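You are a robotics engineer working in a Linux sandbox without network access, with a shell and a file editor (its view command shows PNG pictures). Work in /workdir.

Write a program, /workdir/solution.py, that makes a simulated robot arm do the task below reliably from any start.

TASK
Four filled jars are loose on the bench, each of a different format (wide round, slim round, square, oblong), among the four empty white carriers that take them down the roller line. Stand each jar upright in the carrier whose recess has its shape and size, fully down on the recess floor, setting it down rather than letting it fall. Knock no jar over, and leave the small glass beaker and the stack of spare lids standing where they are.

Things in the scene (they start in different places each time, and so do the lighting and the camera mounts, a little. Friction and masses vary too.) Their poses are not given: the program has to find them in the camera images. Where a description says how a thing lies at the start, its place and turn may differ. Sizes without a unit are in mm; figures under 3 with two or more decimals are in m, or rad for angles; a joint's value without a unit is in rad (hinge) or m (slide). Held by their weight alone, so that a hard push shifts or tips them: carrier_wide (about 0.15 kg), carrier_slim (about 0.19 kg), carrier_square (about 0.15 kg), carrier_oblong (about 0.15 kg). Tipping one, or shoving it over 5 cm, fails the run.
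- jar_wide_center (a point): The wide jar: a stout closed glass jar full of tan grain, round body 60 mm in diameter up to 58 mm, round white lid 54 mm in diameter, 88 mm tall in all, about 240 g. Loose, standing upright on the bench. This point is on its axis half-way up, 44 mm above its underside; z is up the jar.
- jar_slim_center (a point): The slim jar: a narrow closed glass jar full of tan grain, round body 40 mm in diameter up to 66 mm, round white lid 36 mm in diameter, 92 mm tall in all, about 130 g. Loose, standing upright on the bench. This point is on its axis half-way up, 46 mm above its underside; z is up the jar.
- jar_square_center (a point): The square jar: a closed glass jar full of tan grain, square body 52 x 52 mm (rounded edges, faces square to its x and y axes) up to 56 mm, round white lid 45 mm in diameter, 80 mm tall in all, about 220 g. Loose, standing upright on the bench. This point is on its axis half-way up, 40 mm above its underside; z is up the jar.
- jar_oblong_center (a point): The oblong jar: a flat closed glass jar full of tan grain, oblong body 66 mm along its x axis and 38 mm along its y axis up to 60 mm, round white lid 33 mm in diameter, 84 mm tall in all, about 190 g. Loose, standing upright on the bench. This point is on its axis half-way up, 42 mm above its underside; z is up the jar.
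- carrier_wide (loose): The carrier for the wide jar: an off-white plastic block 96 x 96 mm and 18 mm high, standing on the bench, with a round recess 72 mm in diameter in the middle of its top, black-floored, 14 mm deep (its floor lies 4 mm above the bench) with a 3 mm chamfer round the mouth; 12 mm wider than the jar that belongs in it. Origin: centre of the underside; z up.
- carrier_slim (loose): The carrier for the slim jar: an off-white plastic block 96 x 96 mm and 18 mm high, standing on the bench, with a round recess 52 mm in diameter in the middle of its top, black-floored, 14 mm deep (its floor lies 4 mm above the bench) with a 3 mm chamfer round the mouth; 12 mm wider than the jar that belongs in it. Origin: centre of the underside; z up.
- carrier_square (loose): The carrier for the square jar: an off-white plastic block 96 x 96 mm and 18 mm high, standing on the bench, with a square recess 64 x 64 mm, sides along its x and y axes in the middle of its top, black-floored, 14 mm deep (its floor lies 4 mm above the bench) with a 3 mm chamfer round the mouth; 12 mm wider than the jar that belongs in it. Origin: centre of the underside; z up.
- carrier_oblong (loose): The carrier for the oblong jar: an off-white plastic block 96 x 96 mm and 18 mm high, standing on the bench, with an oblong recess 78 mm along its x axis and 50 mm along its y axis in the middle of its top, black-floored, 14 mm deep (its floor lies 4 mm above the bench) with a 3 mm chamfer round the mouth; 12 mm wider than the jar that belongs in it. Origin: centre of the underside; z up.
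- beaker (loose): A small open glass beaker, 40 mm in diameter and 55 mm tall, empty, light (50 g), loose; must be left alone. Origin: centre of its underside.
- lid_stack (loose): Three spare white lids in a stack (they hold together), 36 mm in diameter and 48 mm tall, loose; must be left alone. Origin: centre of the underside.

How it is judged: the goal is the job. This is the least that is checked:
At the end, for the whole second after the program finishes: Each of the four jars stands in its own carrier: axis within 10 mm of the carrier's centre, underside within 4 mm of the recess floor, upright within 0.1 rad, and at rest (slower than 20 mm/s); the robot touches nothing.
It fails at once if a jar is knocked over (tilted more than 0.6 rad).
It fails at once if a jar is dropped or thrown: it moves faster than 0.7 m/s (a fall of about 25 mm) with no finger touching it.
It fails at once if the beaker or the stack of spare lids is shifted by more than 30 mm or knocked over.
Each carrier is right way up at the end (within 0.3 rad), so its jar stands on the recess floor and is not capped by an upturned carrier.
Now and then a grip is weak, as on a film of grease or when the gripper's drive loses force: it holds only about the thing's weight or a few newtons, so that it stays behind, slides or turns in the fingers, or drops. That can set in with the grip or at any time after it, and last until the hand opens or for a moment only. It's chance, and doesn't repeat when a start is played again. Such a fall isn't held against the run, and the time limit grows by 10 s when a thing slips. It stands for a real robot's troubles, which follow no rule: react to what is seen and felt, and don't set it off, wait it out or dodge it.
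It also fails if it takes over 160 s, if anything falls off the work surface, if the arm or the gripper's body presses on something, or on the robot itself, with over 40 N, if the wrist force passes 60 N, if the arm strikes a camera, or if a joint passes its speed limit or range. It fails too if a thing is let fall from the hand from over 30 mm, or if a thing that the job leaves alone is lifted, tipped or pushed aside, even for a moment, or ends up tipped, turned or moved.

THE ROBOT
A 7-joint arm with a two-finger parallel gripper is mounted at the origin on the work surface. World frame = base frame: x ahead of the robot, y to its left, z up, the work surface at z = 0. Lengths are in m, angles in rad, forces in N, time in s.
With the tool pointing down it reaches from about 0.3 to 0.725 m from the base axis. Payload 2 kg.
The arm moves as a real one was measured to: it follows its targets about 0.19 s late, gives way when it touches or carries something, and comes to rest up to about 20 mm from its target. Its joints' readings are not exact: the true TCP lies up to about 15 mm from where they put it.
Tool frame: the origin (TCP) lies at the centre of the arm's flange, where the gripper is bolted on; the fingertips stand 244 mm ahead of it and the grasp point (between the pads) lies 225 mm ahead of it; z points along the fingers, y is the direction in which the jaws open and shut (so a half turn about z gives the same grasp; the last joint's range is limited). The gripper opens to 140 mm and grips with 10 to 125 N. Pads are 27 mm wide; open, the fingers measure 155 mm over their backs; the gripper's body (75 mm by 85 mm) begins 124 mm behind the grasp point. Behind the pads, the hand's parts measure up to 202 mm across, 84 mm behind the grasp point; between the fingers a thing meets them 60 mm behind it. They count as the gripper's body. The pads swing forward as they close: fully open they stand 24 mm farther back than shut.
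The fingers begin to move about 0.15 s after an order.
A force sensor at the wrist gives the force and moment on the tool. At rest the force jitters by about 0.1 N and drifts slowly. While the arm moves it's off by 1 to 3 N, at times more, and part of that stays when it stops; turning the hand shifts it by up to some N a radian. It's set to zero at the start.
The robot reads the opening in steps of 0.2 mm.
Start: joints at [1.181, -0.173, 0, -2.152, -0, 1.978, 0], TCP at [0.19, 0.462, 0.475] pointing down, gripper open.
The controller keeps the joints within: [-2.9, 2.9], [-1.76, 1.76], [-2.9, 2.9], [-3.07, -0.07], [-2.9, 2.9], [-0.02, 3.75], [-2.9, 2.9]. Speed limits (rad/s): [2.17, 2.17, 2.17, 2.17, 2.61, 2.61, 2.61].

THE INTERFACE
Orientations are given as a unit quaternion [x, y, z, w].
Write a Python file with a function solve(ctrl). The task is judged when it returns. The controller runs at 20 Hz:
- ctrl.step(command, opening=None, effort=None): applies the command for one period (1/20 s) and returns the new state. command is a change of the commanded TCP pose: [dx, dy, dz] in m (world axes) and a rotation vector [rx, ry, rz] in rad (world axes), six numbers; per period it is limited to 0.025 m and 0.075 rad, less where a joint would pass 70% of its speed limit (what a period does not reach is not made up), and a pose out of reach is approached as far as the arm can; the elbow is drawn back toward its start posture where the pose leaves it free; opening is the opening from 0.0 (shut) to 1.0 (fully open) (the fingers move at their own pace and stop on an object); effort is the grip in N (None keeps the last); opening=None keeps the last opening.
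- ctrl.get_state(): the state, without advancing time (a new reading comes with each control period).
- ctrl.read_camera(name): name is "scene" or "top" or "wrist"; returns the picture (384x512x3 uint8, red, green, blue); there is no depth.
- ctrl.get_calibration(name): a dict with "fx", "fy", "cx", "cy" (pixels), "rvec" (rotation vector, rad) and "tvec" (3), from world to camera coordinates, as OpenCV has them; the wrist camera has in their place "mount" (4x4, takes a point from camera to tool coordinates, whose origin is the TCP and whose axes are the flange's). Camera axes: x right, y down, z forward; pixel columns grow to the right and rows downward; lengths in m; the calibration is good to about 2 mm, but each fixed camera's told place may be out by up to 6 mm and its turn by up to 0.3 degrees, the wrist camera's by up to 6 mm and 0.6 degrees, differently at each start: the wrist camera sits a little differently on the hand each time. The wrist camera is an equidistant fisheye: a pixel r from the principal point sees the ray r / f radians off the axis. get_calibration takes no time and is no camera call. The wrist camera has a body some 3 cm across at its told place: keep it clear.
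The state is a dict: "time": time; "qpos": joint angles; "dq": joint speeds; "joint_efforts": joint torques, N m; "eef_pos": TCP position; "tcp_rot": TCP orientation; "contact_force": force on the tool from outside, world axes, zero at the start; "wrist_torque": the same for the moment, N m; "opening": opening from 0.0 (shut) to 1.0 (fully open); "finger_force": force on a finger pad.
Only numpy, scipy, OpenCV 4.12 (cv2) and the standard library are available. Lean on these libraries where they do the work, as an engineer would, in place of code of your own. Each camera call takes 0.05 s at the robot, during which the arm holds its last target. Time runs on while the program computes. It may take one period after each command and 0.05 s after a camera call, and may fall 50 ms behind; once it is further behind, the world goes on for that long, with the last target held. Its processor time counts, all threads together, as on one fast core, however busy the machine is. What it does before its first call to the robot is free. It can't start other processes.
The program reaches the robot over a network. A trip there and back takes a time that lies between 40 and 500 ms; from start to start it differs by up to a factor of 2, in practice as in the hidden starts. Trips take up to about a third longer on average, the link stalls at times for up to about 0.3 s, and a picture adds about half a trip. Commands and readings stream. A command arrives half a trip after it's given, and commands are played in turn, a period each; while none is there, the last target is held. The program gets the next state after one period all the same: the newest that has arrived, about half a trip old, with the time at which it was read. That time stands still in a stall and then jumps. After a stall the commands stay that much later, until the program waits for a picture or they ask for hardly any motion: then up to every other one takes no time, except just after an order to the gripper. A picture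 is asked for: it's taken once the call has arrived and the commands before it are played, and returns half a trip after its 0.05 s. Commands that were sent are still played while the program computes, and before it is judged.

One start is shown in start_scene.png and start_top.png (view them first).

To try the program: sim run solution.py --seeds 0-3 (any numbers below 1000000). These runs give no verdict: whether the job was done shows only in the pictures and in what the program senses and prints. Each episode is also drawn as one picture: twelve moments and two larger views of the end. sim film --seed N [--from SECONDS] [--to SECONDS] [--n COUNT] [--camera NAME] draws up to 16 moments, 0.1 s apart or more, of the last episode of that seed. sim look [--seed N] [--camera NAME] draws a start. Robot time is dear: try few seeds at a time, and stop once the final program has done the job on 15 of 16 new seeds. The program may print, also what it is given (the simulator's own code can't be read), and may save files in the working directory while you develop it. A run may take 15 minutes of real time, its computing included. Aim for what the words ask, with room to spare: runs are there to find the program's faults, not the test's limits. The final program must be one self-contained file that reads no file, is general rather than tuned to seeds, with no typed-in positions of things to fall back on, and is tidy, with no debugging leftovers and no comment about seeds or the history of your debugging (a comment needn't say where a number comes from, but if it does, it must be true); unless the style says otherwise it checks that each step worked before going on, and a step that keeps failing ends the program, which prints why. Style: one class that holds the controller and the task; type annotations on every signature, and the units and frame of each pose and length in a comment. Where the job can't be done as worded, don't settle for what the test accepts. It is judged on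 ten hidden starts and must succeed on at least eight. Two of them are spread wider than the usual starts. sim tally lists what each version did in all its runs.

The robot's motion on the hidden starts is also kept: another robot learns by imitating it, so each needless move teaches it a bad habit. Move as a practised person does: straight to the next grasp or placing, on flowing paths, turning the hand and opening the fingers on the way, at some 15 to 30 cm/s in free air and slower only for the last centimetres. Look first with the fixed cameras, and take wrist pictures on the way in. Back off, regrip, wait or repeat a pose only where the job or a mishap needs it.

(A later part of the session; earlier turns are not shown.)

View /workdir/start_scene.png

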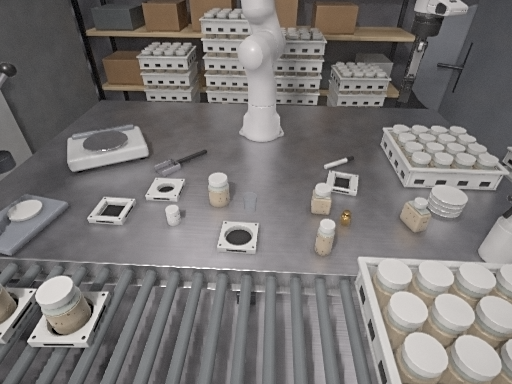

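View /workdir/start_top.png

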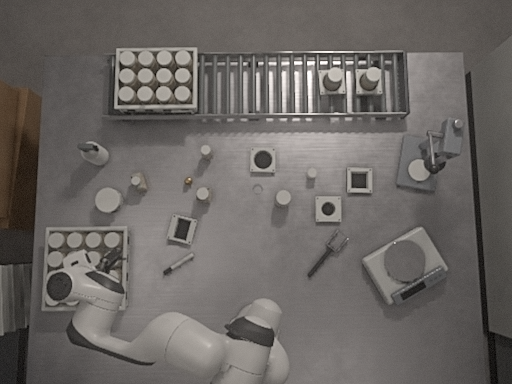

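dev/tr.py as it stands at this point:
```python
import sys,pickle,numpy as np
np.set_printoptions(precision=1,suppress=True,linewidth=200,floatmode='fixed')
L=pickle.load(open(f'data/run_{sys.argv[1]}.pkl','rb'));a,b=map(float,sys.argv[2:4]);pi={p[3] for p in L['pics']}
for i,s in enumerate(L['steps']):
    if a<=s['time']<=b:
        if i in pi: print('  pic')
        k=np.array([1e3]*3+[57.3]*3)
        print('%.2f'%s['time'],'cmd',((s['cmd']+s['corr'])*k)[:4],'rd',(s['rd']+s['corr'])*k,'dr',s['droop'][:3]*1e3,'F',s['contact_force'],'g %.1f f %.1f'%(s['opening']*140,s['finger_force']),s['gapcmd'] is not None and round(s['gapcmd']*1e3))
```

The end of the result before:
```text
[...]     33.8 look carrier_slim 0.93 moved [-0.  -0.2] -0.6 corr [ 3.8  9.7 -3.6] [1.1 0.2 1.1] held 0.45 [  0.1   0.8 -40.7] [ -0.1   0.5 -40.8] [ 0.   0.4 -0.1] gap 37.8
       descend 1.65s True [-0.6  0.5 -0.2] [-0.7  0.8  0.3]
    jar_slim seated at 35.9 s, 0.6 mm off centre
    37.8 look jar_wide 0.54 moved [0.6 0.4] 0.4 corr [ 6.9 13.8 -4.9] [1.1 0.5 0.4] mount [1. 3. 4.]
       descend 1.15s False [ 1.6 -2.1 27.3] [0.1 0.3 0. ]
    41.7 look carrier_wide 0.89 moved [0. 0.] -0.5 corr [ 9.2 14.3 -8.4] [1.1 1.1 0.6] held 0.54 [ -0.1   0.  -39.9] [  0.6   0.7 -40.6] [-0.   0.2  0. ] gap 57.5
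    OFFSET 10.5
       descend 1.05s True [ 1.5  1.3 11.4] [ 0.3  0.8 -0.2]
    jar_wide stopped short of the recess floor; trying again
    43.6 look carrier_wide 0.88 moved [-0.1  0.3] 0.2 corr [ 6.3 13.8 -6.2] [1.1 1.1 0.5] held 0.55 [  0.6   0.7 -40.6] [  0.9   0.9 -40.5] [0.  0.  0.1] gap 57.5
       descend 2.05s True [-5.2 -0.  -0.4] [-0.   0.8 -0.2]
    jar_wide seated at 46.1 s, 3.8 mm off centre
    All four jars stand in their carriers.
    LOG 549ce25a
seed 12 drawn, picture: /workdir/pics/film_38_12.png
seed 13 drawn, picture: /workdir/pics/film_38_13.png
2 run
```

```bash
cd /workdir && cat dev/tr.py; python3 dev/tr.py 12 32.2 40.4; python3 dev/tr.py 13 32.2 33.6
```

```text
import sys,pickle,numpy as np
np.set_printoptions(precision=1,suppress=True,linewidth=200,floatmode='fixed')
L=pickle.load(open(f'data/run_{sys.argv[1]}.pkl','rb'));a,b=map(float,sys.argv[2:4]);pi={p[3] for p in L['pics']}
for i,s in enumerate(L['steps']):
    if a<=s['time']<=b:
        if i in pi: print('  pic')
        k=np.array([1e3]*3+[57.3]*3)
        print('%.2f'%s['time'],'cmd',((s['cmd']+s['corr'])*k)[:4],'rd',(s['rd']+s['corr'])*k,'dr',s['droop'][:3]*1e3,'F',s['contact_force'],'g %.1f f %.1f'%(s['opening']*140,s['finger_force']),s['gapcmd'] is not None and round(s['gapcmd']*1e3))
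  pic
32.26 cmd [597.6  41.5  84.4   7.6] rd [585.4  45.6  78.8   8.7   1.0   1.6] dr [ 4.1 -0.1  3.7] F [-0.2  0.5 -2.3] g 36.5 f 41.0 False
32.31 cmd [599.3  40.0  79.4   7.3] rd [585.6  45.4  78.8   8.7   0.9   1.6] dr [ 4.7 -0.3  4.6] F [-0.5  0.4 -2.1] g 36.5 f 41.0 False
32.36 cmd [600.6  38.9  74.6   7.1] rd [586.0  45.4  79.2   8.7   0.9   1.6] dr [ 5.2 -0.5  5.3] F [-0.3  0.1 -2.1] g 36.5 f 41.0 False
32.41 cmd [601.7  38.0  70.7   6.9] rd [586.5  45.5  79.6   8.7   0.9   1.6] dr [ 5.7 -0.7  5.7] F [-0.2  0.6 -1.9] g 36.5 f 41.0 False
32.46 cmd [602.6  37.4  67.7   6.8] rd [586.8  45.4  79.8   8.7   0.8   1.6] dr [ 6.0 -0.9  5.9] F [-0.5  0.8 -1.7] g 36.5 f 41.0 False
32.51 cmd [603.3  36.9  66.2   6.7] rd [587.5  44.9  79.5   8.6   0.7   1.6] dr [ 6.4 -1.0  5.9] F [-0.5  0.8 -1.8] g 36.5 f 41.0 False
32.56 cmd [603.9  36.4  65.4   6.6] rd [588.6  44.1  78.5   8.4   0.6   1.5] dr [ 6.6 -1.2  5.9] F [-0.2  1.3 -1.3] g 36.5 f 41.0 False
32.61 cmd [604.3  36.1  65.0   6.5] rd [590.0  43.0  76.4   8.2   0.4   1.4] dr [ 6.8 -1.3  5.9] F [-0.2  0.9 -1.0] g 36.5 f 41.0 False
32.66 cmd [604.7  35.9  64.8   6.4] rd [591.3  41.9  73.4   8.0   0.3   1.4] dr [ 7.0 -1.5  5.8] F [-0.5  0.7 -1.0] g 36.5 f 41.0 False
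32.71 cmd [605.0  35.6  64.7   6.3] rd [592.2  40.9  69.8   7.9   0.3   1.3] dr [ 7.1 -1.6  5.8] F [-0.4  0.7 -2.1] g 36.5 f 41.0 False
32.76 cmd [605.2  35.4  64.6   6.3] rd [592.9  40.0  66.2   7.7   0.3   1.3] dr [ 7.3 -1.7  5.7] F [-0.7  0.6 -2.4] g 36.5 f 41.0 False
32.81 cmd [605.5  35.3  64.4   6.2] rd [593.2  39.3  63.0   7.6   0.4   1.3] dr [ 7.5 -1.8  5.6] F [-0.3  0.2 -2.4] g 36.5 f 41.0 False
32.86 cmd [605.7  35.2  64.3   6.2] rd [593.4  38.7  60.4   7.5   0.4   1.3] dr [ 7.7 -1.9  5.4] F [-0.3  0.8 -2.4] g 36.5 f 41.0 False
32.91 cmd [606.0  35.0  61.7   6.2] rd [593.5  38.3  58.6   7.4   0.4   1.3] dr [ 8.0 -1.9  5.4] F [-0.8  0.9 -2.9] g 36.5 f 41.0 False
32.96 cmd [606.2  35.0  56.6   6.1] rd [593.6  37.9  57.6   7.3   0.4   1.3] dr [ 8.2 -2.0  5.5] F [-0.6  0.9 -2.5] g 36.5 f 41.0 False
33.01 cmd [606.5  34.9  52.3   6.1] rd [593.8  37.6  57.2   7.3   0.4   1.2] dr [ 8.5 -2.0  5.8] F [-0.5  0.5 -2.3] g 36.5 f 41.0 False
33.06 cmd [606.7  34.9  49.0   6.1] rd [593.9  37.4  57.2   7.2   0.4   1.2] dr [ 8.7 -2.0  6.2] F [-0.8  0.2 -1.9] g 36.5 f 41.0 False
33.11 cmd [607.0  34.8  47.0   6.0] rd [594.3  37.3  57.3   7.2   0.4   1.2] dr [ 8.9 -2.0  6.3] F [-0.3  0.2 -1.6] g 36.5 f 41.0 False
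33.16 cmd [607.2  34.8  45.5   6.0] rd [594.9  37.2  57.0   7.2   0.3   1.1] dr [ 9.1 -2.0  6.4] F [-0.2  0.5 -1.3] g 36.5 f 41.0 False
33.21 cmd [607.4  34.8  44.0   6.0] rd [595.6  37.1  55.9   7.1   0.2   1.1] dr [ 9.3 -2.0  6.4] F [-0.4  0.2 -1.2] g 36.5 f 41.0 False
33.26 cmd [607.6  34.8  42.5   6.0] rd [596.3  37.1  53.8   7.1   0.1   1.1] dr [ 9.4 -2.0  6.4] F [-0.3  0.6 -1.3] g 36.5 f 41.0 False
33.31 cmd [607.7  34.7  41.0   5.9] rd [596.8  37.1  51.0   7.0   0.1   1.1] dr [ 9.5 -2.0  6.3] F [-0.3  0.8 -1.5] g 36.5 f 41.0 False
33.36 cmd [607.8  34.7  39.5   5.9] rd [597.6  37.2  49.1   7.0   0.1   1.1] dr [ 9.5 -2.0  6.2] F [-6.3  0.1  7.5] g 36.5 f 41.9 False
33.41 cmd [607.8  34.7  39.8   5.9] rd [597.6  37.2  49.2   6.9   0.1   1.1] dr [ 9.5 -2.0  1.8] F [-2.7  1.1  5.6] g 36.5 f 41.8 False
33.46 cmd [607.8  34.7  41.2   5.9] rd [597.6  37.2  49.2   6.9   0.1   1.1] dr [ 9.5 -2.0  1.8] F [-2.7  1.0  5.9] g 36.5 f 41.7 False
33.51 cmd [607.8  34.7  44.3   5.9] rd [597.6  37.2  49.2   6.9   0.1   1.0] dr [ 9.5 -2.0  1.8] F [-2.4  1.0  6.5] g 36.5 f 41.7 False
33.56 cmd [607.8  34.7  49.2   5.9] rd [597.6  37.3  49.2   6.9   0.1   1.0] dr [ 9.5 -2.0  1.8] F [-2.4  1.1  6.6] g 36.5 f 41.8 False
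33.61 cmd [607.8  34.7  54.8   5.9] rd [597.6  37.3  49.1   6.9   0.1   1.0] dr [ 9.5 -2.0  1.8] F [-2.6  1.2  6.8] g 36.5 f 41.9 False
33.66 cmd [607.8  34.7  59.7   5.9] rd [597.6  37.3  49.1   6.9   0.1   1.0] dr [ 9.5 -2.0  1.8] F [-2.8  1.3  6.9] g 36.5 f 41.9 False
33.71 cmd [607.8  34.7  62.8   5.9] rd [597.7  37.3  49.2   6.9   0.1   0.9] dr [ 9.5 -2.0  1.8] F [-3.0  1.2  5.8] g 36.5 f 41.9 False
33.76 cmd [607.8  34.7  64.2   5.9] rd [597.8  37.3  49.3   6.9   0.1   0.9] dr [ 9.5 -2.0  1.8] F [-3.3  1.1  4.7] g 36.5 f 41.7 False
33.81 cmd [607.8  34.7  64.5   5.9] rd [597.9  37.3  49.4   6.9   0.0   0.9] dr [ 9.5 -2.0  1.8] F [-3.3  1.1  2.3] g 36.5 f 41.5 False
33.86 cmd [607.8  34.7  64.5   5.9] rd [598.4  37.2  49.7   6.9   0.0   0.9] dr [ 9.5 -2.0  1.8] F [-0.2  0.7 -1.9] g 36.5 f 41.1 False
33.91 cmd [607.8  34.7  64.5   5.9] rd [599.3  36.9  50.4   6.9  -0.1   0.9] dr [ 9.5 -2.0  1.8] F [-0.6  0.6 -2.0] g 36.5 f 41.0 False
33.96 cmd [607.8  34.7  64.5   5.9] rd [600.7  36.6  51.5   6.9  -0.2   0.8] dr [ 9.5 -2.0  1.8] F [-0.3  0.7 -1.9] g 36.5 f 41.0 False
34.01 cmd [607.8  34.7  64.5   5.9] rd [602.2  36.3  52.7   6.8  -0.4   0.8] dr [ 9.5 -2.0  1.8] F [ 0.2  0.3 -2.0] g 36.5 f 41.0 False
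34.06 cmd [607.8  34.7  64.5   5.9] rd [603.4  36.0  53.6   6.8  -0.5   0.8] dr [ 9.5 -2.0  1.8] F [-0.1  0.5 -1.9] g 36.5 f 41.0 False
  pic
34.33 cmd [607.8  35.8  64.0   6.0] rd [605.8  35.2  55.8   6.7  -0.8   0.7] dr [ 8.9 -1.9  3.3] F [-0.5  0.9 -2.0] g 36.5 f 41.0 False
34.38 cmd [607.0  38.1  63.9   6.1] rd [605.8  35.3  55.8   6.7  -0.8   0.7] dr [ 8.3 -1.8  4.6] F [-0.5  0.7 -2.3] g 36.5 f 41.0 False
34.42 cmd [606.3  39.7  64.3   6.2] rd [605.8  35.3  55.8   6.7  -0.8   0.7] dr [ 7.8 -1.7  5.6] F [-0.6  0.6 -2.0] g 36.5 f 41.0 False
34.48 cmd [605.7  40.9  65.0   6.2] rd [605.8  35.3  55.8   6.7  -0.8   0.7] dr [ 7.4 -1.7  6.4] F [-0.5  0.6 -2.0] g 36.5 f 41.0 False
34.52 cmd [605.2  41.7  65.6   6.3] rd [605.8  35.5  55.8   6.8  -0.8   0.7] dr [ 7.0 -1.6  7.1] F [-0.5  0.3 -2.1] g 36.5 f 41.0 False
34.58 cmd [604.7  42.3  66.1   6.3] rd [605.8  35.9  55.8   6.8  -0.8   0.7] dr [ 6.6 -1.5  7.5] F [-0.3  0.4 -2.2] g 36.5 f 41.0 False
34.62 cmd [604.2  42.7  66.5   6.3] rd [605.7  36.9  55.8   6.9  -0.8   0.7] dr [ 6.3 -1.5  7.7] F [-0.3  0.4 -2.1] g 36.5 f 41.0 False
34.67 cmd [603.8  43.0  66.7   6.3] rd [605.7  38.2  55.8   7.0  -0.8   0.7] dr [ 5.9 -1.4  7.8] F [-0.4  0.7 -1.9] g 36.5 f 41.0 False
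34.73 cmd [603.4  43.3  66.9   6.3] rd [605.6  39.7  55.8   7.2  -0.8   0.7] dr [ 5.6 -1.4  7.9] F [-0.1  0.3 -1.8] g 36.5 f 41.0 False
34.77 cmd [603.0  43.5  67.0   6.3] rd [605.5  41.2  55.8   7.3  -0.8   0.7] dr [ 5.2 -1.3  8.0] F [ 0.5  0.3 -2.1] g 36.5 f 41.0 False
34.83 cmd [602.6  43.7  67.2   6.3] rd [605.5  42.5  55.8   7.4  -0.8   0.7] dr [ 4.8 -1.2  8.2] F [ 0.1  0.4 -2.0] g 36.5 f 41.0 False
34.88 cmd [602.2  43.8  67.4   6.3] rd [605.4  43.5  55.8   7.5  -0.8   0.7] dr [ 4.3 -1.1  8.4] F [-0.3  0.7 -1.8] g 36.5 f 41.0 False
34.92 cmd [601.8  43.9  67.7   6.3] rd [605.4  44.2  55.8   7.5  -0.8   0.7] dr [ 3.9 -1.1  8.8] F [-0.4  0.5 -1.7] g 36.5 f 41.0 False
34.98 cmd [601.3  43.9  68.0   6.3] rd [605.3  44.6  55.8   7.5  -0.8   0.6] dr [ 3.5 -1.1  9.1] F [-0.2  0.4 -1.9] g 36.5 f 41.0 False
35.02 cmd [600.9  44.0  68.3   6.3] rd [605.3  44.7  55.8   7.6  -0.8   0.6] dr [ 3.0 -1.2  9.5] F [-0.3  0.3 -1.9] g 36.5 f 41.0 False
35.08 cmd [600.5  44.0  68.6   6.2] rd [605.3  44.7  55.8   7.6  -0.8   0.6] dr [ 2.6 -1.2  9.8] F [-0.3  0.4 -1.8] g 36.5 f 41.0 False
35.12 cmd [600.1  44.0  68.9   6.2] rd [605.3  44.6  55.8   7.6  -0.8   0.6] dr [ 2.2 -1.2 10.1] F [-0.2  0.0 -2.1] g 36.5 f 41.0 False
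35.17 cmd [599.6  44.0  69.2   6.2] rd [605.3  44.5  55.8   7.6  -0.8   0.6] dr [ 1.8 -1.2 10.3] F [-0.4  0.3 -1.9] g 36.5 f 41.0 False
35.23 cmd [599.2  44.1  69.5   6.2] rd [605.3  44.4  55.8   7.6  -0.8   0.6] dr [ 1.3 -1.1 10.6] F [-0.4  0.2 -1.9] g 36.5 f 41.0 False
35.27 cmd [598.8  44.1  69.7   6.1] rd [605.3  44.3  55.7   7.5  -0.8   0.5] dr [ 0.9 -1.1 10.8] F [-0.2 -0.1 -1.9] g 36.5 f 41.0 False
35.33 cmd [598.3  44.1  70.0   6.1] rd [605.3  44.2  55.7   7.5  -0.8   0.5] dr [ 0.5 -1.0 11.1] F [-0.1 -0.1 -2.2] g 36.5 f 41.0 False
35.38 cmd [597.9  44.2  70.3   6.1] rd [605.4  44.1  55.8   7.5  -0.9   0.5] dr [ 0.1 -0.9 11.4] F [-0.1  0.2 -2.1] g 36.5 f 41.0 False
35.42 cmd [597.5  44.3  70.5   6.1] rd [605.4  44.1  55.9   7.5  -0.9   0.5] dr [-0.4 -0.8 11.6] F [-0.1  0.3 -2.1] g 36.5 f 41.0 False
35.48 cmd [597.1  44.3  70.8   6.1] rd [605.3  44.1  56.1   7.5  -0.9   0.5] dr [-0.8 -0.8 11.9] F [-0.2  0.3 -2.2] g 36.5 f 41.0 False
35.52 cmd [596.6  44.4  71.0   6.1] rd [605.3  44.1  56.4   7.5  -0.9   0.5] dr [-1.2 -0.7 12.1] F [-0.2  0.5 -2.0] g 36.5 f 41.0 False
35.58 cmd [596.2  44.4  71.3   6.0] rd [605.2  44.1  56.8   7.4  -0.9   0.4] dr [-1.6 -0.6 12.3] F [-0.2  0.9 -2.0] g 36.5 f 41.0 False
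35.62 cmd [595.8  44.5  71.4   6.0] rd [605.2  44.1  57.2   7.4  -0.9   0.4] dr [-2.1 -0.6 12.4] F [-0.2  0.6 -2.0] g 36.5 f 41.0 False
35.67 cmd [595.4  44.6  71.6   6.0] rd [605.1  44.1  57.6   7.4  -0.9   0.4] dr [-2.5 -0.5 12.5] F [-0.2  0.5 -1.8] g 36.5 f 41.0 False
35.73 cmd [595.0  44.6  71.6   6.0] rd [605.1  44.1  58.0   7.4  -0.9   0.4] dr [-2.9 -0.5 12.6] F [-0.3  0.6 -1.9] g 36.5 f 41.0 False
35.77 cmd [594.6  44.7  71.7   6.0] rd [605.0  44.1  58.5   7.4  -0.9   0.4] dr [-3.3 -0.4 12.6] F [-0.2  0.4 -2.1] g 36.5 f 41.0 False
35.83 cmd [594.1  44.7  71.7   6.0] rd [604.9  44.2  58.9   7.4  -0.9   0.4] dr [-3.7 -0.3 12.6] F [-0.1  0.4 -2.0] g 36.5 f 41.0 False
35.88 cmd [593.7  44.8  71.7   6.0] rd [604.9  44.2  59.2   7.4  -0.9   0.4] dr [-4.1 -0.3 12.5] F [ 0.1  0.5 -2.0] g 36.5 f 41.0 False
35.92 cmd [593.3  44.9  71.6   6.0] rd [604.8  44.2  59.6   7.4  -0.9   0.3] dr [-4.5 -0.2 12.4] F [-0.2  0.4 -2.1] g 36.5 f 41.0 False
35.98 cmd [592.9  44.9  71.6   6.0] rd [604.7  44.2  59.8   7.4  -0.9   0.3] dr [-4.9 -0.2 12.3] F [-0.3  0.7 -1.9] g 36.5 f 41.0 False
36.02 cmd [592.5  45.0  71.5   6.0] rd [604.5  44.3  59.9   7.3  -0.9   0.3] dr [-5.3 -0.1 12.2] F [-0.1  0.6 -1.8] g 36.5 f 41.0 False
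36.08 cmd [592.2  45.0  71.4   6.0] rd [604.2  44.3  60.0   7.3  -0.9   0.3] dr [-5.6 -0.1 12.1] F [-0.3  0.6 -1.6] g 36.5 f 41.0 False
36.12 cmd [591.8  45.1  71.3   5.9] rd [603.8  44.3  60.0   7.3  -0.9   0.3] dr [-6.0 -0.0 12.0] F [-0.0  0.6 -2.2] g 36.5 f 41.0 False
36.17 cmd [591.4  45.1  71.2   5.9] rd [603.3  44.3  59.9   7.3  -0.8   0.3] dr [-6.3  0.0 12.0] F [-0.3  0.7 -1.9] g 36.5 f 41.0 False
36.23 cmd [591.1  45.2  71.2   5.9] rd [602.7  44.3  59.9   7.3  -0.8   0.3] dr [-6.6  0.1 11.9] F [-0.2  1.0 -1.6] g 36.5 f 41.0 False
36.27 cmd [590.8  45.2  71.1   5.9] rd [602.2  44.2  59.8   7.3  -0.8   0.2] dr [-6.8  0.1 11.9] F [-0.0  0.9 -2.1] g 36.5 f 41.0 False
36.33 cmd [590.5  45.3  71.1   5.9] rd [601.6  44.2  59.7   7.3  -0.7   0.2] dr [-7.0  0.2 11.9] F [-0.2  1.0 -2.1] g 36.5 f 41.0 False
36.38 cmd [590.2  45.3  71.0   5.9] rd [601.1  44.2  59.6   7.3  -0.7   0.2] dr [-7.2  0.2 11.8] F [-0.1  0.8 -2.1] g 36.5 f 41.0 False
36.42 cmd [590.0  45.4  71.0   5.9] rd [600.6  44.2  59.5   7.3  -0.7   0.2] dr [-7.4  0.3 11.8] F [-0.2  1.0 -1.8] g 36.5 f 41.0 False
36.48 cmd [589.8  45.4  71.0   5.9] rd [600.1  44.2  59.5   7.3  -0.7   0.2] dr [-7.5  0.3 11.8] F [-0.1  0.9 -2.0] g 36.5 f 41.0 False
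36.52 cmd [589.6  45.5  71.0   5.9] rd [599.6  44.2  59.4   7.3  -0.6   0.2] dr [-7.6  0.4 11.8] F [-0.0  0.7 -1.8] g 36.5 f 41.0 False
36.58 cmd [589.5  45.5  68.4   5.9] rd [599.2  44.2  59.4   7.3  -0.6   0.2] dr [-7.7  0.4 11.8] F [-0.0  0.5 -1.9] g 36.5 f 41.0 False
36.62 cmd [589.4  45.6  63.4   5.9] rd [598.8  44.2  59.4   7.3  -0.6   0.2] dr [-7.8  0.5 11.7] F [-0.1  0.5 -1.9] g 36.5 f 41.0 False
36.67 cmd [589.3  45.6  59.1   5.9] rd [598.5  44.2  59.4   7.3  -0.6   0.2] dr [-7.9  0.5 11.7] F [-0.0  0.5 -1.9] g 36.5 f 41.0 False
36.73 cmd [589.2  45.7  55.6   5.9] rd [598.1  44.2  59.4   7.3  -0.6   0.1] dr [-7.9  0.6 11.7] F [ 0.0  0.7 -1.9] g 36.5 f 41.0 False
36.77 cmd [589.1  45.8  53.2   5.9] rd [597.7  44.2  59.2   7.3  -0.5   0.1] dr [-7.9  0.6 11.7] F [ 0.1  0.8 -1.4] g 36.5 f 41.0 False
36.83 cmd [589.1  45.8  51.7   5.9] rd [596.8  44.2  58.5   7.3  -0.4   0.1] dr [-7.9  0.7 11.7] F [ 0.4  1.1 -1.2] g 36.5 f 41.0 False
36.88 cmd [589.0  45.9  50.2   5.9] rd [595.1  44.1  57.1   7.3  -0.3   0.1] dr [-7.9  0.8 11.7] F [ 0.5  0.6 -1.8] g 36.5 f 41.0 False
36.92 cmd [589.1  45.9  48.7   5.9] rd [592.8  43.9  55.3   7.3  -0.0   0.1] dr [-7.7  0.8 11.7] F [ 0.1  1.0 -1.2] g 36.5 f 41.0 False
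36.98 cmd [589.2  46.0  47.2   5.9] rd [590.3  43.8  53.3   7.3   0.2   0.1] dr [-7.3  0.9 11.6] F [-0.3  0.9 -1.8] g 36.5 f 41.0 False
37.02 cmd [589.5  46.1  45.7   5.9] rd [588.3  43.7  51.3   7.3   0.4   0.0] dr [-6.7  1.0 11.6] F [-0.7  1.0 -1.8] g 36.5 f 41.0 False
37.08 cmd [589.9  46.1  44.2   5.9] rd [587.6  43.6  49.9   7.2   0.4   0.0] dr [-6.1  1.1 11.4] F [-0.4  0.6  5.9] g 36.5 f 41.8 False
37.12 cmd [589.9  46.1  44.5   5.9] rd [587.6  43.7  49.9   7.2   0.4   0.0] dr [-6.1  1.1  1.8] F [-2.3  0.5  5.6] g 36.5 f 41.6 False
37.17 cmd [589.9  46.1  45.6   5.9] rd [587.6  43.7  49.9   7.2   0.4   0.0] dr [-6.1  1.1  1.8] F [-2.1  0.6  5.3] g 36.5 f 41.7 False
37.23 cmd [589.9  46.1  48.2   5.9] rd [587.6  43.7  49.9   7.2   0.4   0.0] dr [-6.1  1.1  1.8] F [-2.1  0.5  5.7] g 36.5 f 41.7 False
37.27 cmd [589.9  46.1  52.2   5.9] rd [587.6  43.7  49.9   7.2   0.4   0.0] dr [-6.1  1.1  1.8] F [-1.8  0.5  6.0] g 36.5 f 41.7 False
37.33 cmd [589.9  46.1  56.9   5.9] rd [587.6  43.7  49.9   7.2   0.4   0.0] dr [-6.1  1.1  1.8] F [-1.9  0.3  5.9] g 36.5 f 41.7 False
37.38 cmd [589.9  46.1  61.0   5.9] rd [587.6  43.7  49.9   7.2   0.4  -0.0] dr [-6.1  1.1  1.8] F [-2.1  0.3  5.9] g 36.5 f 41.7 False
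37.42 cmd [589.9  46.1  63.5   5.9] rd [587.6  43.7  49.9   7.3   0.4  -0.0] dr [-6.1  1.1  1.8] F [-1.8  0.4  6.0] g 36.5 f 41.7 False
37.48 cmd [589.9  46.1  64.7   5.9] rd [587.7  43.7  50.0   7.3   0.3  -0.0] dr [-6.1  1.1  1.8] F [-2.4  0.6  4.0] g 36.5 f 41.6 False
37.52 cmd [589.9  46.1  64.9   5.9] rd [587.7  43.7  50.1   7.3   0.3  -0.0] dr [-6.1  1.1  1.8] F [-2.3  0.6  1.9] g 36.5 f 41.4 False
37.58 cmd [589.9  46.1  64.9   5.9] rd [587.8  43.7  50.3   7.3   0.3  -0.0] dr [-6.1  1.1  1.8] F [-0.8  0.5 -0.9] g 36.5 f 41.1 False
37.62 cmd [589.9  46.1  64.9   5.9] rd [587.9  43.7  50.6   7.3   0.3  -0.0] dr [-6.1  1.1  1.8] F [-0.6  0.3 -1.7] g 36.5 f 41.0 False
37.67 cmd [589.9  46.1  64.9   5.9] rd [588.1  43.7  50.9   7.3   0.3  -0.0] dr [-6.1  1.1  1.8] F [-0.2  0.5 -1.7] g 36.5 f 41.0 False
37.73 cmd [589.9  46.1  64.9   5.9] rd [588.3  43.7  51.3   7.3   0.2  -0.0] dr [-6.1  1.1  1.8] F [-0.3  0.6 -1.6] g 36.5 f 41.0 False
37.77 cmd [589.9  46.1  64.9   5.9] rd [588.5  43.7  51.8   7.3   0.2  -0.0] dr [-6.1  1.1  1.8] F [-0.2  0.5 -1.5] g 36.5 f 41.0 False
  pic
38.09 cmd [590.3  46.0  63.5   5.8] rd [588.9  43.2  52.9   7.3   0.2  -0.1] dr [-5.4  1.2  3.8] F [-0.1  0.6 -2.1] g 36.5 f 41.0 False
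38.14 cmd [590.8  46.2  63.6   5.8] rd [588.9  43.2  52.9   7.3   0.2  -0.1] dr [-4.9  1.3  5.4] F [-0.3  0.7 -2.1] g 36.5 f 41.0 False
38.19 cmd [591.3  46.4  64.4   5.8] rd [588.9  43.2  52.9   7.3   0.2  -0.1] dr [-4.3  1.4  6.8] F [-0.2  0.5 -2.0] g 36.5 f 41.0 False
38.24 cmd [591.8  46.5  65.2   5.7] rd [588.9  43.2  52.9   7.3   0.2  -0.1] dr [-3.9  1.5  7.8] F [-0.2  0.7 -2.1] g 36.5 f 41.0 False
38.29 cmd [592.2  46.6  66.0   5.7] rd [588.9  43.2  52.9   7.3   0.2  -0.1] dr [-3.4  1.6  8.5] F [-0.2  0.5 -2.0] g 36.5 f 41.0 False
38.34 cmd [592.7  46.8  66.6   5.7] rd [588.9  43.2  52.9   7.3   0.2  -0.1] dr [-3.0  1.7  9.0] F [-0.1  0.4 -2.0] g 36.5 f 41.0 False
38.39 cmd [593.1  46.9  67.1   5.7] rd [588.9  43.3  52.9   7.2   0.2  -0.1] dr [-2.7  1.8  9.3] F [-0.4  0.5 -2.1] g 36.5 f 41.0 False
38.44 cmd [593.5  47.0  67.5   5.7] rd [589.0  43.4  53.0   7.2   0.2  -0.1] dr [-2.3  1.9  9.5] F [-0.5  0.5 -1.9] g 36.5 f 41.0 False
38.49 cmd [593.9  47.1  67.8   5.7] rd [589.4  43.5  53.3   7.2   0.1  -0.1] dr [-1.9  2.0  9.7] F [-0.6  0.5 -1.9] g 36.5 f 41.0 False
38.54 cmd [594.3  47.2  68.0   5.7] rd [590.0  43.6  53.8   7.2   0.1  -0.1] dr [-1.6  2.1  9.9] F [-0.2  0.4 -2.4] g 36.5 f 41.0 False
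38.59 cmd [594.6  47.3  68.2   5.6] rd [590.7  43.8  54.4   7.2  -0.0  -0.1] dr [-1.3  2.2 10.1] F [-0.4  0.6 -2.3] g 36.5 f 41.0 False
38.64 cmd [595.0  47.4  68.4   5.6] rd [591.6  43.9  55.0   7.1  -0.1  -0.1] dr [-1.1  2.2 10.3] F [-0.4  0.8 -2.1] g 36.5 f 41.0 False
38.69 cmd [595.2  47.4  68.6   5.6] rd [592.4  44.1  55.7   7.1  -0.2  -0.1] dr [-0.9  2.3 10.5] F [-0.5  0.3 -1.9] g 36.5 f 41.0 False
38.74 cmd [595.5  47.5  68.8   5.6] rd [593.1  44.2  56.3   7.1  -0.3  -0.1] dr [-0.7  2.3 10.7] F [-0.1  0.6 -1.9] g 36.5 f 41.0 False
38.79 cmd [595.7  47.6  69.0   5.6] rd [593.8  44.3  56.8   7.1  -0.3  -0.1] dr [-0.6  2.4 10.8] F [-0.7  0.4 -2.0] g 36.5 f 41.0 False
38.84 cmd [595.8  47.6  69.1   5.6] rd [594.3  44.4  57.2   7.1  -0.4  -0.1] dr [-0.5  2.4 10.8] F [-0.5  0.4 -1.9] g 36.5 f 41.0 False
38.89 cmd [596.0  47.7  69.1   5.6] rd [594.8  44.5  57.6   7.1  -0.4  -0.1] dr [-0.5  2.4 10.8] F [-0.6  0.2 -1.9] g 36.5 f 41.0 False
38.94 cmd [596.1  47.7  69.1   5.6] rd [595.2  44.6  57.9   7.1  -0.5  -0.1] dr [-0.5  2.5 10.8] F [-0.7  0.1 -1.8] g 36.5 f 41.0 False
38.99 cmd [596.2  47.7  66.6   5.6] rd [595.4  44.7  58.2   7.1  -0.5  -0.1] dr [-0.4  2.5 10.8] F [-0.4  0.3 -1.8] g 36.5 f 41.0 False
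39.04 cmd [596.2  47.8  61.6   5.6] rd [595.6  44.7  58.4   7.1  -0.5  -0.1] dr [-0.4  2.5 10.7] F [-0.5  0.3 -1.6] g 36.5 f 41.0 False
39.09 cmd [596.3  47.8  57.3   5.6] rd [595.8  44.8  58.6   7.1  -0.5  -0.1] dr [-0.4  2.6 10.7] F [-0.4  0.3 -1.7] g 36.5 f 41.0 False
39.14 cmd [596.3  47.8  53.7   5.6] rd [595.9  44.8  58.8   7.1  -0.5  -0.1] dr [-0.3  2.6 10.6] F [-0.3  0.5 -1.4] g 36.5 f 41.0 False
39.19 cmd [596.4  47.9  51.3   5.6] rd [595.9  44.8  58.8   7.1  -0.5  -0.1] dr [-0.3  2.6 10.5] F [-0.6  0.6 -1.5] g 36.5 f 41.0 False
39.24 cmd [596.4  47.9  49.8   5.6] rd [595.8  44.9  58.6   7.0  -0.5  -0.1] dr [-0.3  2.6 10.5] F [-0.4  0.4 -1.2] g 36.5 f 41.0 False
39.29 cmd [596.4  47.9  48.3   5.6] rd [595.5  44.9  57.9   7.0  -0.4  -0.1] dr [-0.2  2.6 10.5] F [-0.0  0.4 -1.2] g 36.5 f 41.0 False
39.34 cmd [596.5  47.9  46.8   5.6] rd [594.8  44.9  56.4   7.0  -0.3  -0.1] dr [-0.1  2.7 10.5] F [-0.3  0.5 -0.8] g 36.5 f 41.0 False
39.39 cmd [596.6  48.0  45.3   5.6] rd [593.9  44.8  54.2   7.0  -0.1  -0.1] dr [-0.0  2.7 10.4] F [-0.4  0.4 -1.9] g 36.5 f 41.0 False
39.44 cmd [596.7  48.0  43.8   5.6] rd [592.7  44.8  51.6   7.0   0.2  -0.2] dr [ 0.2  2.7 10.3] F [-0.4  0.7 -1.6] g 36.5 f 41.0 False
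39.49 cmd [596.9  48.0  42.3   5.6] rd [591.4  44.7  48.9   7.0   0.4  -0.2] dr [ 0.5  2.8 10.2] F [-0.5  0.6 -2.1] g 36.5 f 41.1 False
39.54 cmd [597.1  48.0  40.8   5.6] rd [591.4  44.8  46.7   7.0   0.5  -0.2] dr [ 0.9  2.8 10.0] F [ 0.6  1.1 -1.6] g 36.5 f 41.1 False
39.59 cmd [597.4  48.1  39.3   5.6] rd [591.4  44.8  44.9   7.0   0.5  -0.2] dr [1.3 2.8 9.7] F [ 0.9  0.7 -1.6] g 36.5 f 41.1 False
39.64 cmd [597.7  48.1  37.8   5.6] rd [591.5  44.9  43.4   7.0   0.5  -0.2] dr [1.6 2.8 9.5] F [ 0.4  0.5 -1.3] g 36.5 f 41.1 False
39.69 cmd [598.0  48.1  36.3   5.6] rd [591.5  44.9  42.0   7.1   0.6  -0.2] dr [1.9 2.9 9.2] F [ 0.4  0.9 -1.2] g 36.5 f 41.1 False
39.74 cmd [598.3  48.2  34.8   5.6] rd [591.5  45.0  40.7   7.1   0.6  -0.2] dr [2.2 2.9 8.9] F [ 0.4  0.9 -1.1] g 36.5 f 41.1 False
39.79 cmd [598.6  48.2  33.3   5.6] rd [591.6  45.0  39.4   7.1   0.6  -0.2] dr [2.5 2.9 8.7] F [ 0.3  0.5 -1.3] g 36.5 f 41.1 False
39.84 cmd [598.9  48.2  31.8   5.6] rd [591.6  45.0  38.1   7.1   0.6  -0.2] dr [2.7 2.9 8.4] F [ 0.4  0.7 -1.5] g 36.5 f 41.1 False
39.89 cmd [599.1  48.2  30.3   5.6] rd [591.6  45.0  36.7   7.1   0.6  -0.2] dr [3.0 2.9 8.2] F [ 0.2  0.7 -1.7] g 36.5 f 41.1 False
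39.94 cmd [599.4  48.2  28.8   5.6] rd [591.8  45.0  36.4   7.0   0.6  -0.2] dr [3.3 2.9 7.9] F [0.5 0.6 0.3] g 36.5 f 41.0 False
39.99 cmd [599.7  48.2  27.3   5.6] rd [591.9  45.0  36.3   7.0   0.6  -0.1] dr [3.5 3.0 7.6] F [-1.8  0.6  3.0] g 36.5 f 41.4 False
40.04 cmd [599.7  48.2  31.6   5.6] rd [591.9  45.0  36.3   7.0   0.6  -0.1] dr [3.5 3.0 1.8] F [-1.6  0.5  3.4] g 36.5 f 41.5 54
40.09 cmd [599.7  48.2  35.9   5.6] rd [591.9  45.0  36.3   7.0   0.6  -0.1] dr [3.5 3.0 1.8] F [-2.2  0.5  4.0] g 36.5 f 41.6 54
40.14 cmd [599.7  48.2  38.1   5.6] rd [591.9  45.0  36.3   7.0   0.6  -0.1] dr [3.5 3.0 1.8] F [-2.6  0.4  5.2] g 36.5 f 41.7 54
40.19 cmd [599.7  48.2  38.1   5.6] rd [591.9  45.0  36.3   7.0   0.6  -0.1] dr [3.5 3.0 1.8] F [-2.7  0.3  5.7] g 36.5 f 41.8 54
32.24 cmd [439.4  97.3  97.2   0.1] rd [440.1  96.0 120.0   1.6   0.8  -0.3] dr [3.4 0.8 3.5] F [ 0.9  1.4 -0.8] g 37.8 f 39.5 False
  pic
32.52 cmd [433.8  91.5  96.3   0.2] rd [426.7  87.6  96.5   1.4   1.1   0.4] dr [3.6 0.9 3.3] F [ 1.4  1.1 -1.4] g 37.8 f 39.5 False
32.58 cmd [435.2  94.1  91.3   0.1] rd [427.1  87.5  95.9   1.4   1.1   0.4] dr [3.8 1.1 3.1] F [ 1.4  1.1 -1.2] g 37.8 f 39.5 False
32.62 cmd [436.3  98.0  85.4  -0.0] rd [427.4  87.4  95.9   1.4   1.1   0.4] dr [4.0 1.2 3.0] F [ 1.4  0.9 -1.2] g 37.8 f 39.5 False
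32.67 cmd [437.0 100.7  80.2  -0.1] rd [427.6  87.4  96.0   1.4   1.0   0.4] dr [4.0 1.3 3.0] F [ 1.4  1.1 -1.2] g 37.8 f 39.5 False
32.73 cmd [437.6 102.6  75.9  -0.2] rd [428.0  87.6  96.1   1.3   1.0   0.4] dr [4.1 1.5 3.0] F [ 0.9  0.7 -0.9] g 37.8 f 39.5 False
32.77 cmd [438.0 104.0  72.3  -0.3] rd [428.7  88.3  96.0   1.2   0.8   0.5] dr [4.1 1.5 3.0] F [ 1.0  0.4 -0.3] g 37.8 f 39.5 False
32.83 cmd [438.3 105.0  70.0  -0.4] rd [429.9  90.0  95.2   1.1   0.7   0.5] dr [4.2 1.6 2.9] F [ 1.3  0.5 -0.1] g 37.8 f 39.5 False
32.88 cmd [438.5 105.7  68.8  -0.4] rd [431.2  92.5  93.1   0.9   0.5   0.6] dr [4.2 1.6 2.9] F [1.4 0.5 0.7] g 37.8 f 39.5 False
32.92 cmd [438.6 106.2  68.2  -0.5] rd [432.2  95.5  89.9   0.8   0.3   0.7] dr [4.2 1.6 2.9] F [1.7 0.7 0.7] g 37.8 f 39.5 False
32.98 cmd [438.6 106.2  68.2  -0.5] rd [432.7  98.4  85.7   0.7   0.3   0.7] dr [4.2 1.6 1.8] F [ 0.8  1.3 -0.7] g 37.8 f 39.5 False
33.02 cmd [438.6 106.2  68.5  -0.5] rd [432.9 101.0  81.1   0.6   0.3   0.7] dr [4.2 1.6 1.8] F [ 1.4  1.4 -0.8] g 37.8 f 39.5 False
33.08 cmd [438.6 106.2  69.0  -0.5] rd [432.8 103.2  76.6   0.5   0.4   0.7] dr [4.2 1.6 1.8] F [ 0.9  1.9 -0.8] g 37.8 f 39.5 False
33.12 cmd [438.6 106.2  69.6  -0.5] rd [432.6 105.0  72.6   0.5   0.5   0.7] dr [4.2 1.6 1.8] F [ 0.8  1.8 -1.5] g 37.8 f 39.5 False
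33.17 cmd [438.6 106.2  70.1  -0.5] rd [432.4 106.3  69.5   0.4   0.7   0.7] dr [4.2 1.6 1.8] F [ 1.6  1.9 -2.0] g 37.8 f 39.5 False
33.23 cmd [438.6 106.2  70.3  -0.5] rd [432.2 107.1  67.2   0.4   0.8   0.7] dr [4.2 1.6 1.8] F [ 1.0  1.4 -1.4] g 37.8 f 39.5 False
33.27 cmd [438.6 106.2  70.4  -0.5] rd [432.0 107.5  65.9   0.4   0.8   0.7] dr [4.2 1.6 1.8] F [ 1.1  1.4 -1.5] g 37.8 f 39.5 False
33.33 cmd [438.6 106.2  70.4  -0.5] rd [431.9 107.6  65.4   0.4   0.9   0.7] dr [4.2 1.6 1.8] F [ 1.0  1.2 -1.4] g 37.8 f 39.5 False
33.38 cmd [438.6 106.2  70.4  -0.5] rd [432.0 107.5  65.5   0.4   0.9   0.7] dr [4.2 1.6 1.8] F [ 1.5  0.9 -0.7] g 37.8 f 39.5 False
33.42 cmd [438.6 106.2  70.4  -0.5] rd [432.1 107.3  65.5   0.4   0.8   0.7] dr [4.2 1.6 1.8] F [ 1.2  0.7 -1.0] g 37.8 f 39.5 False
33.48 cmd [438.6 106.2  70.4  -0.5] rd [432.1 107.2  65.6   0.3   0.8   0.7] dr [4.2 1.6 1.8] F [ 1.1  0.8 -1.1] g 37.8 f 39.5 False
33.52 cmd [438.6 106.2  70.4  -0.5] rd [432.2 107.0  65.6   0.3   0.8   0.7] dr [4.2 1.6 1.8] F [ 1.1  1.0 -1.1] g 37.8 f 39.5 False
```

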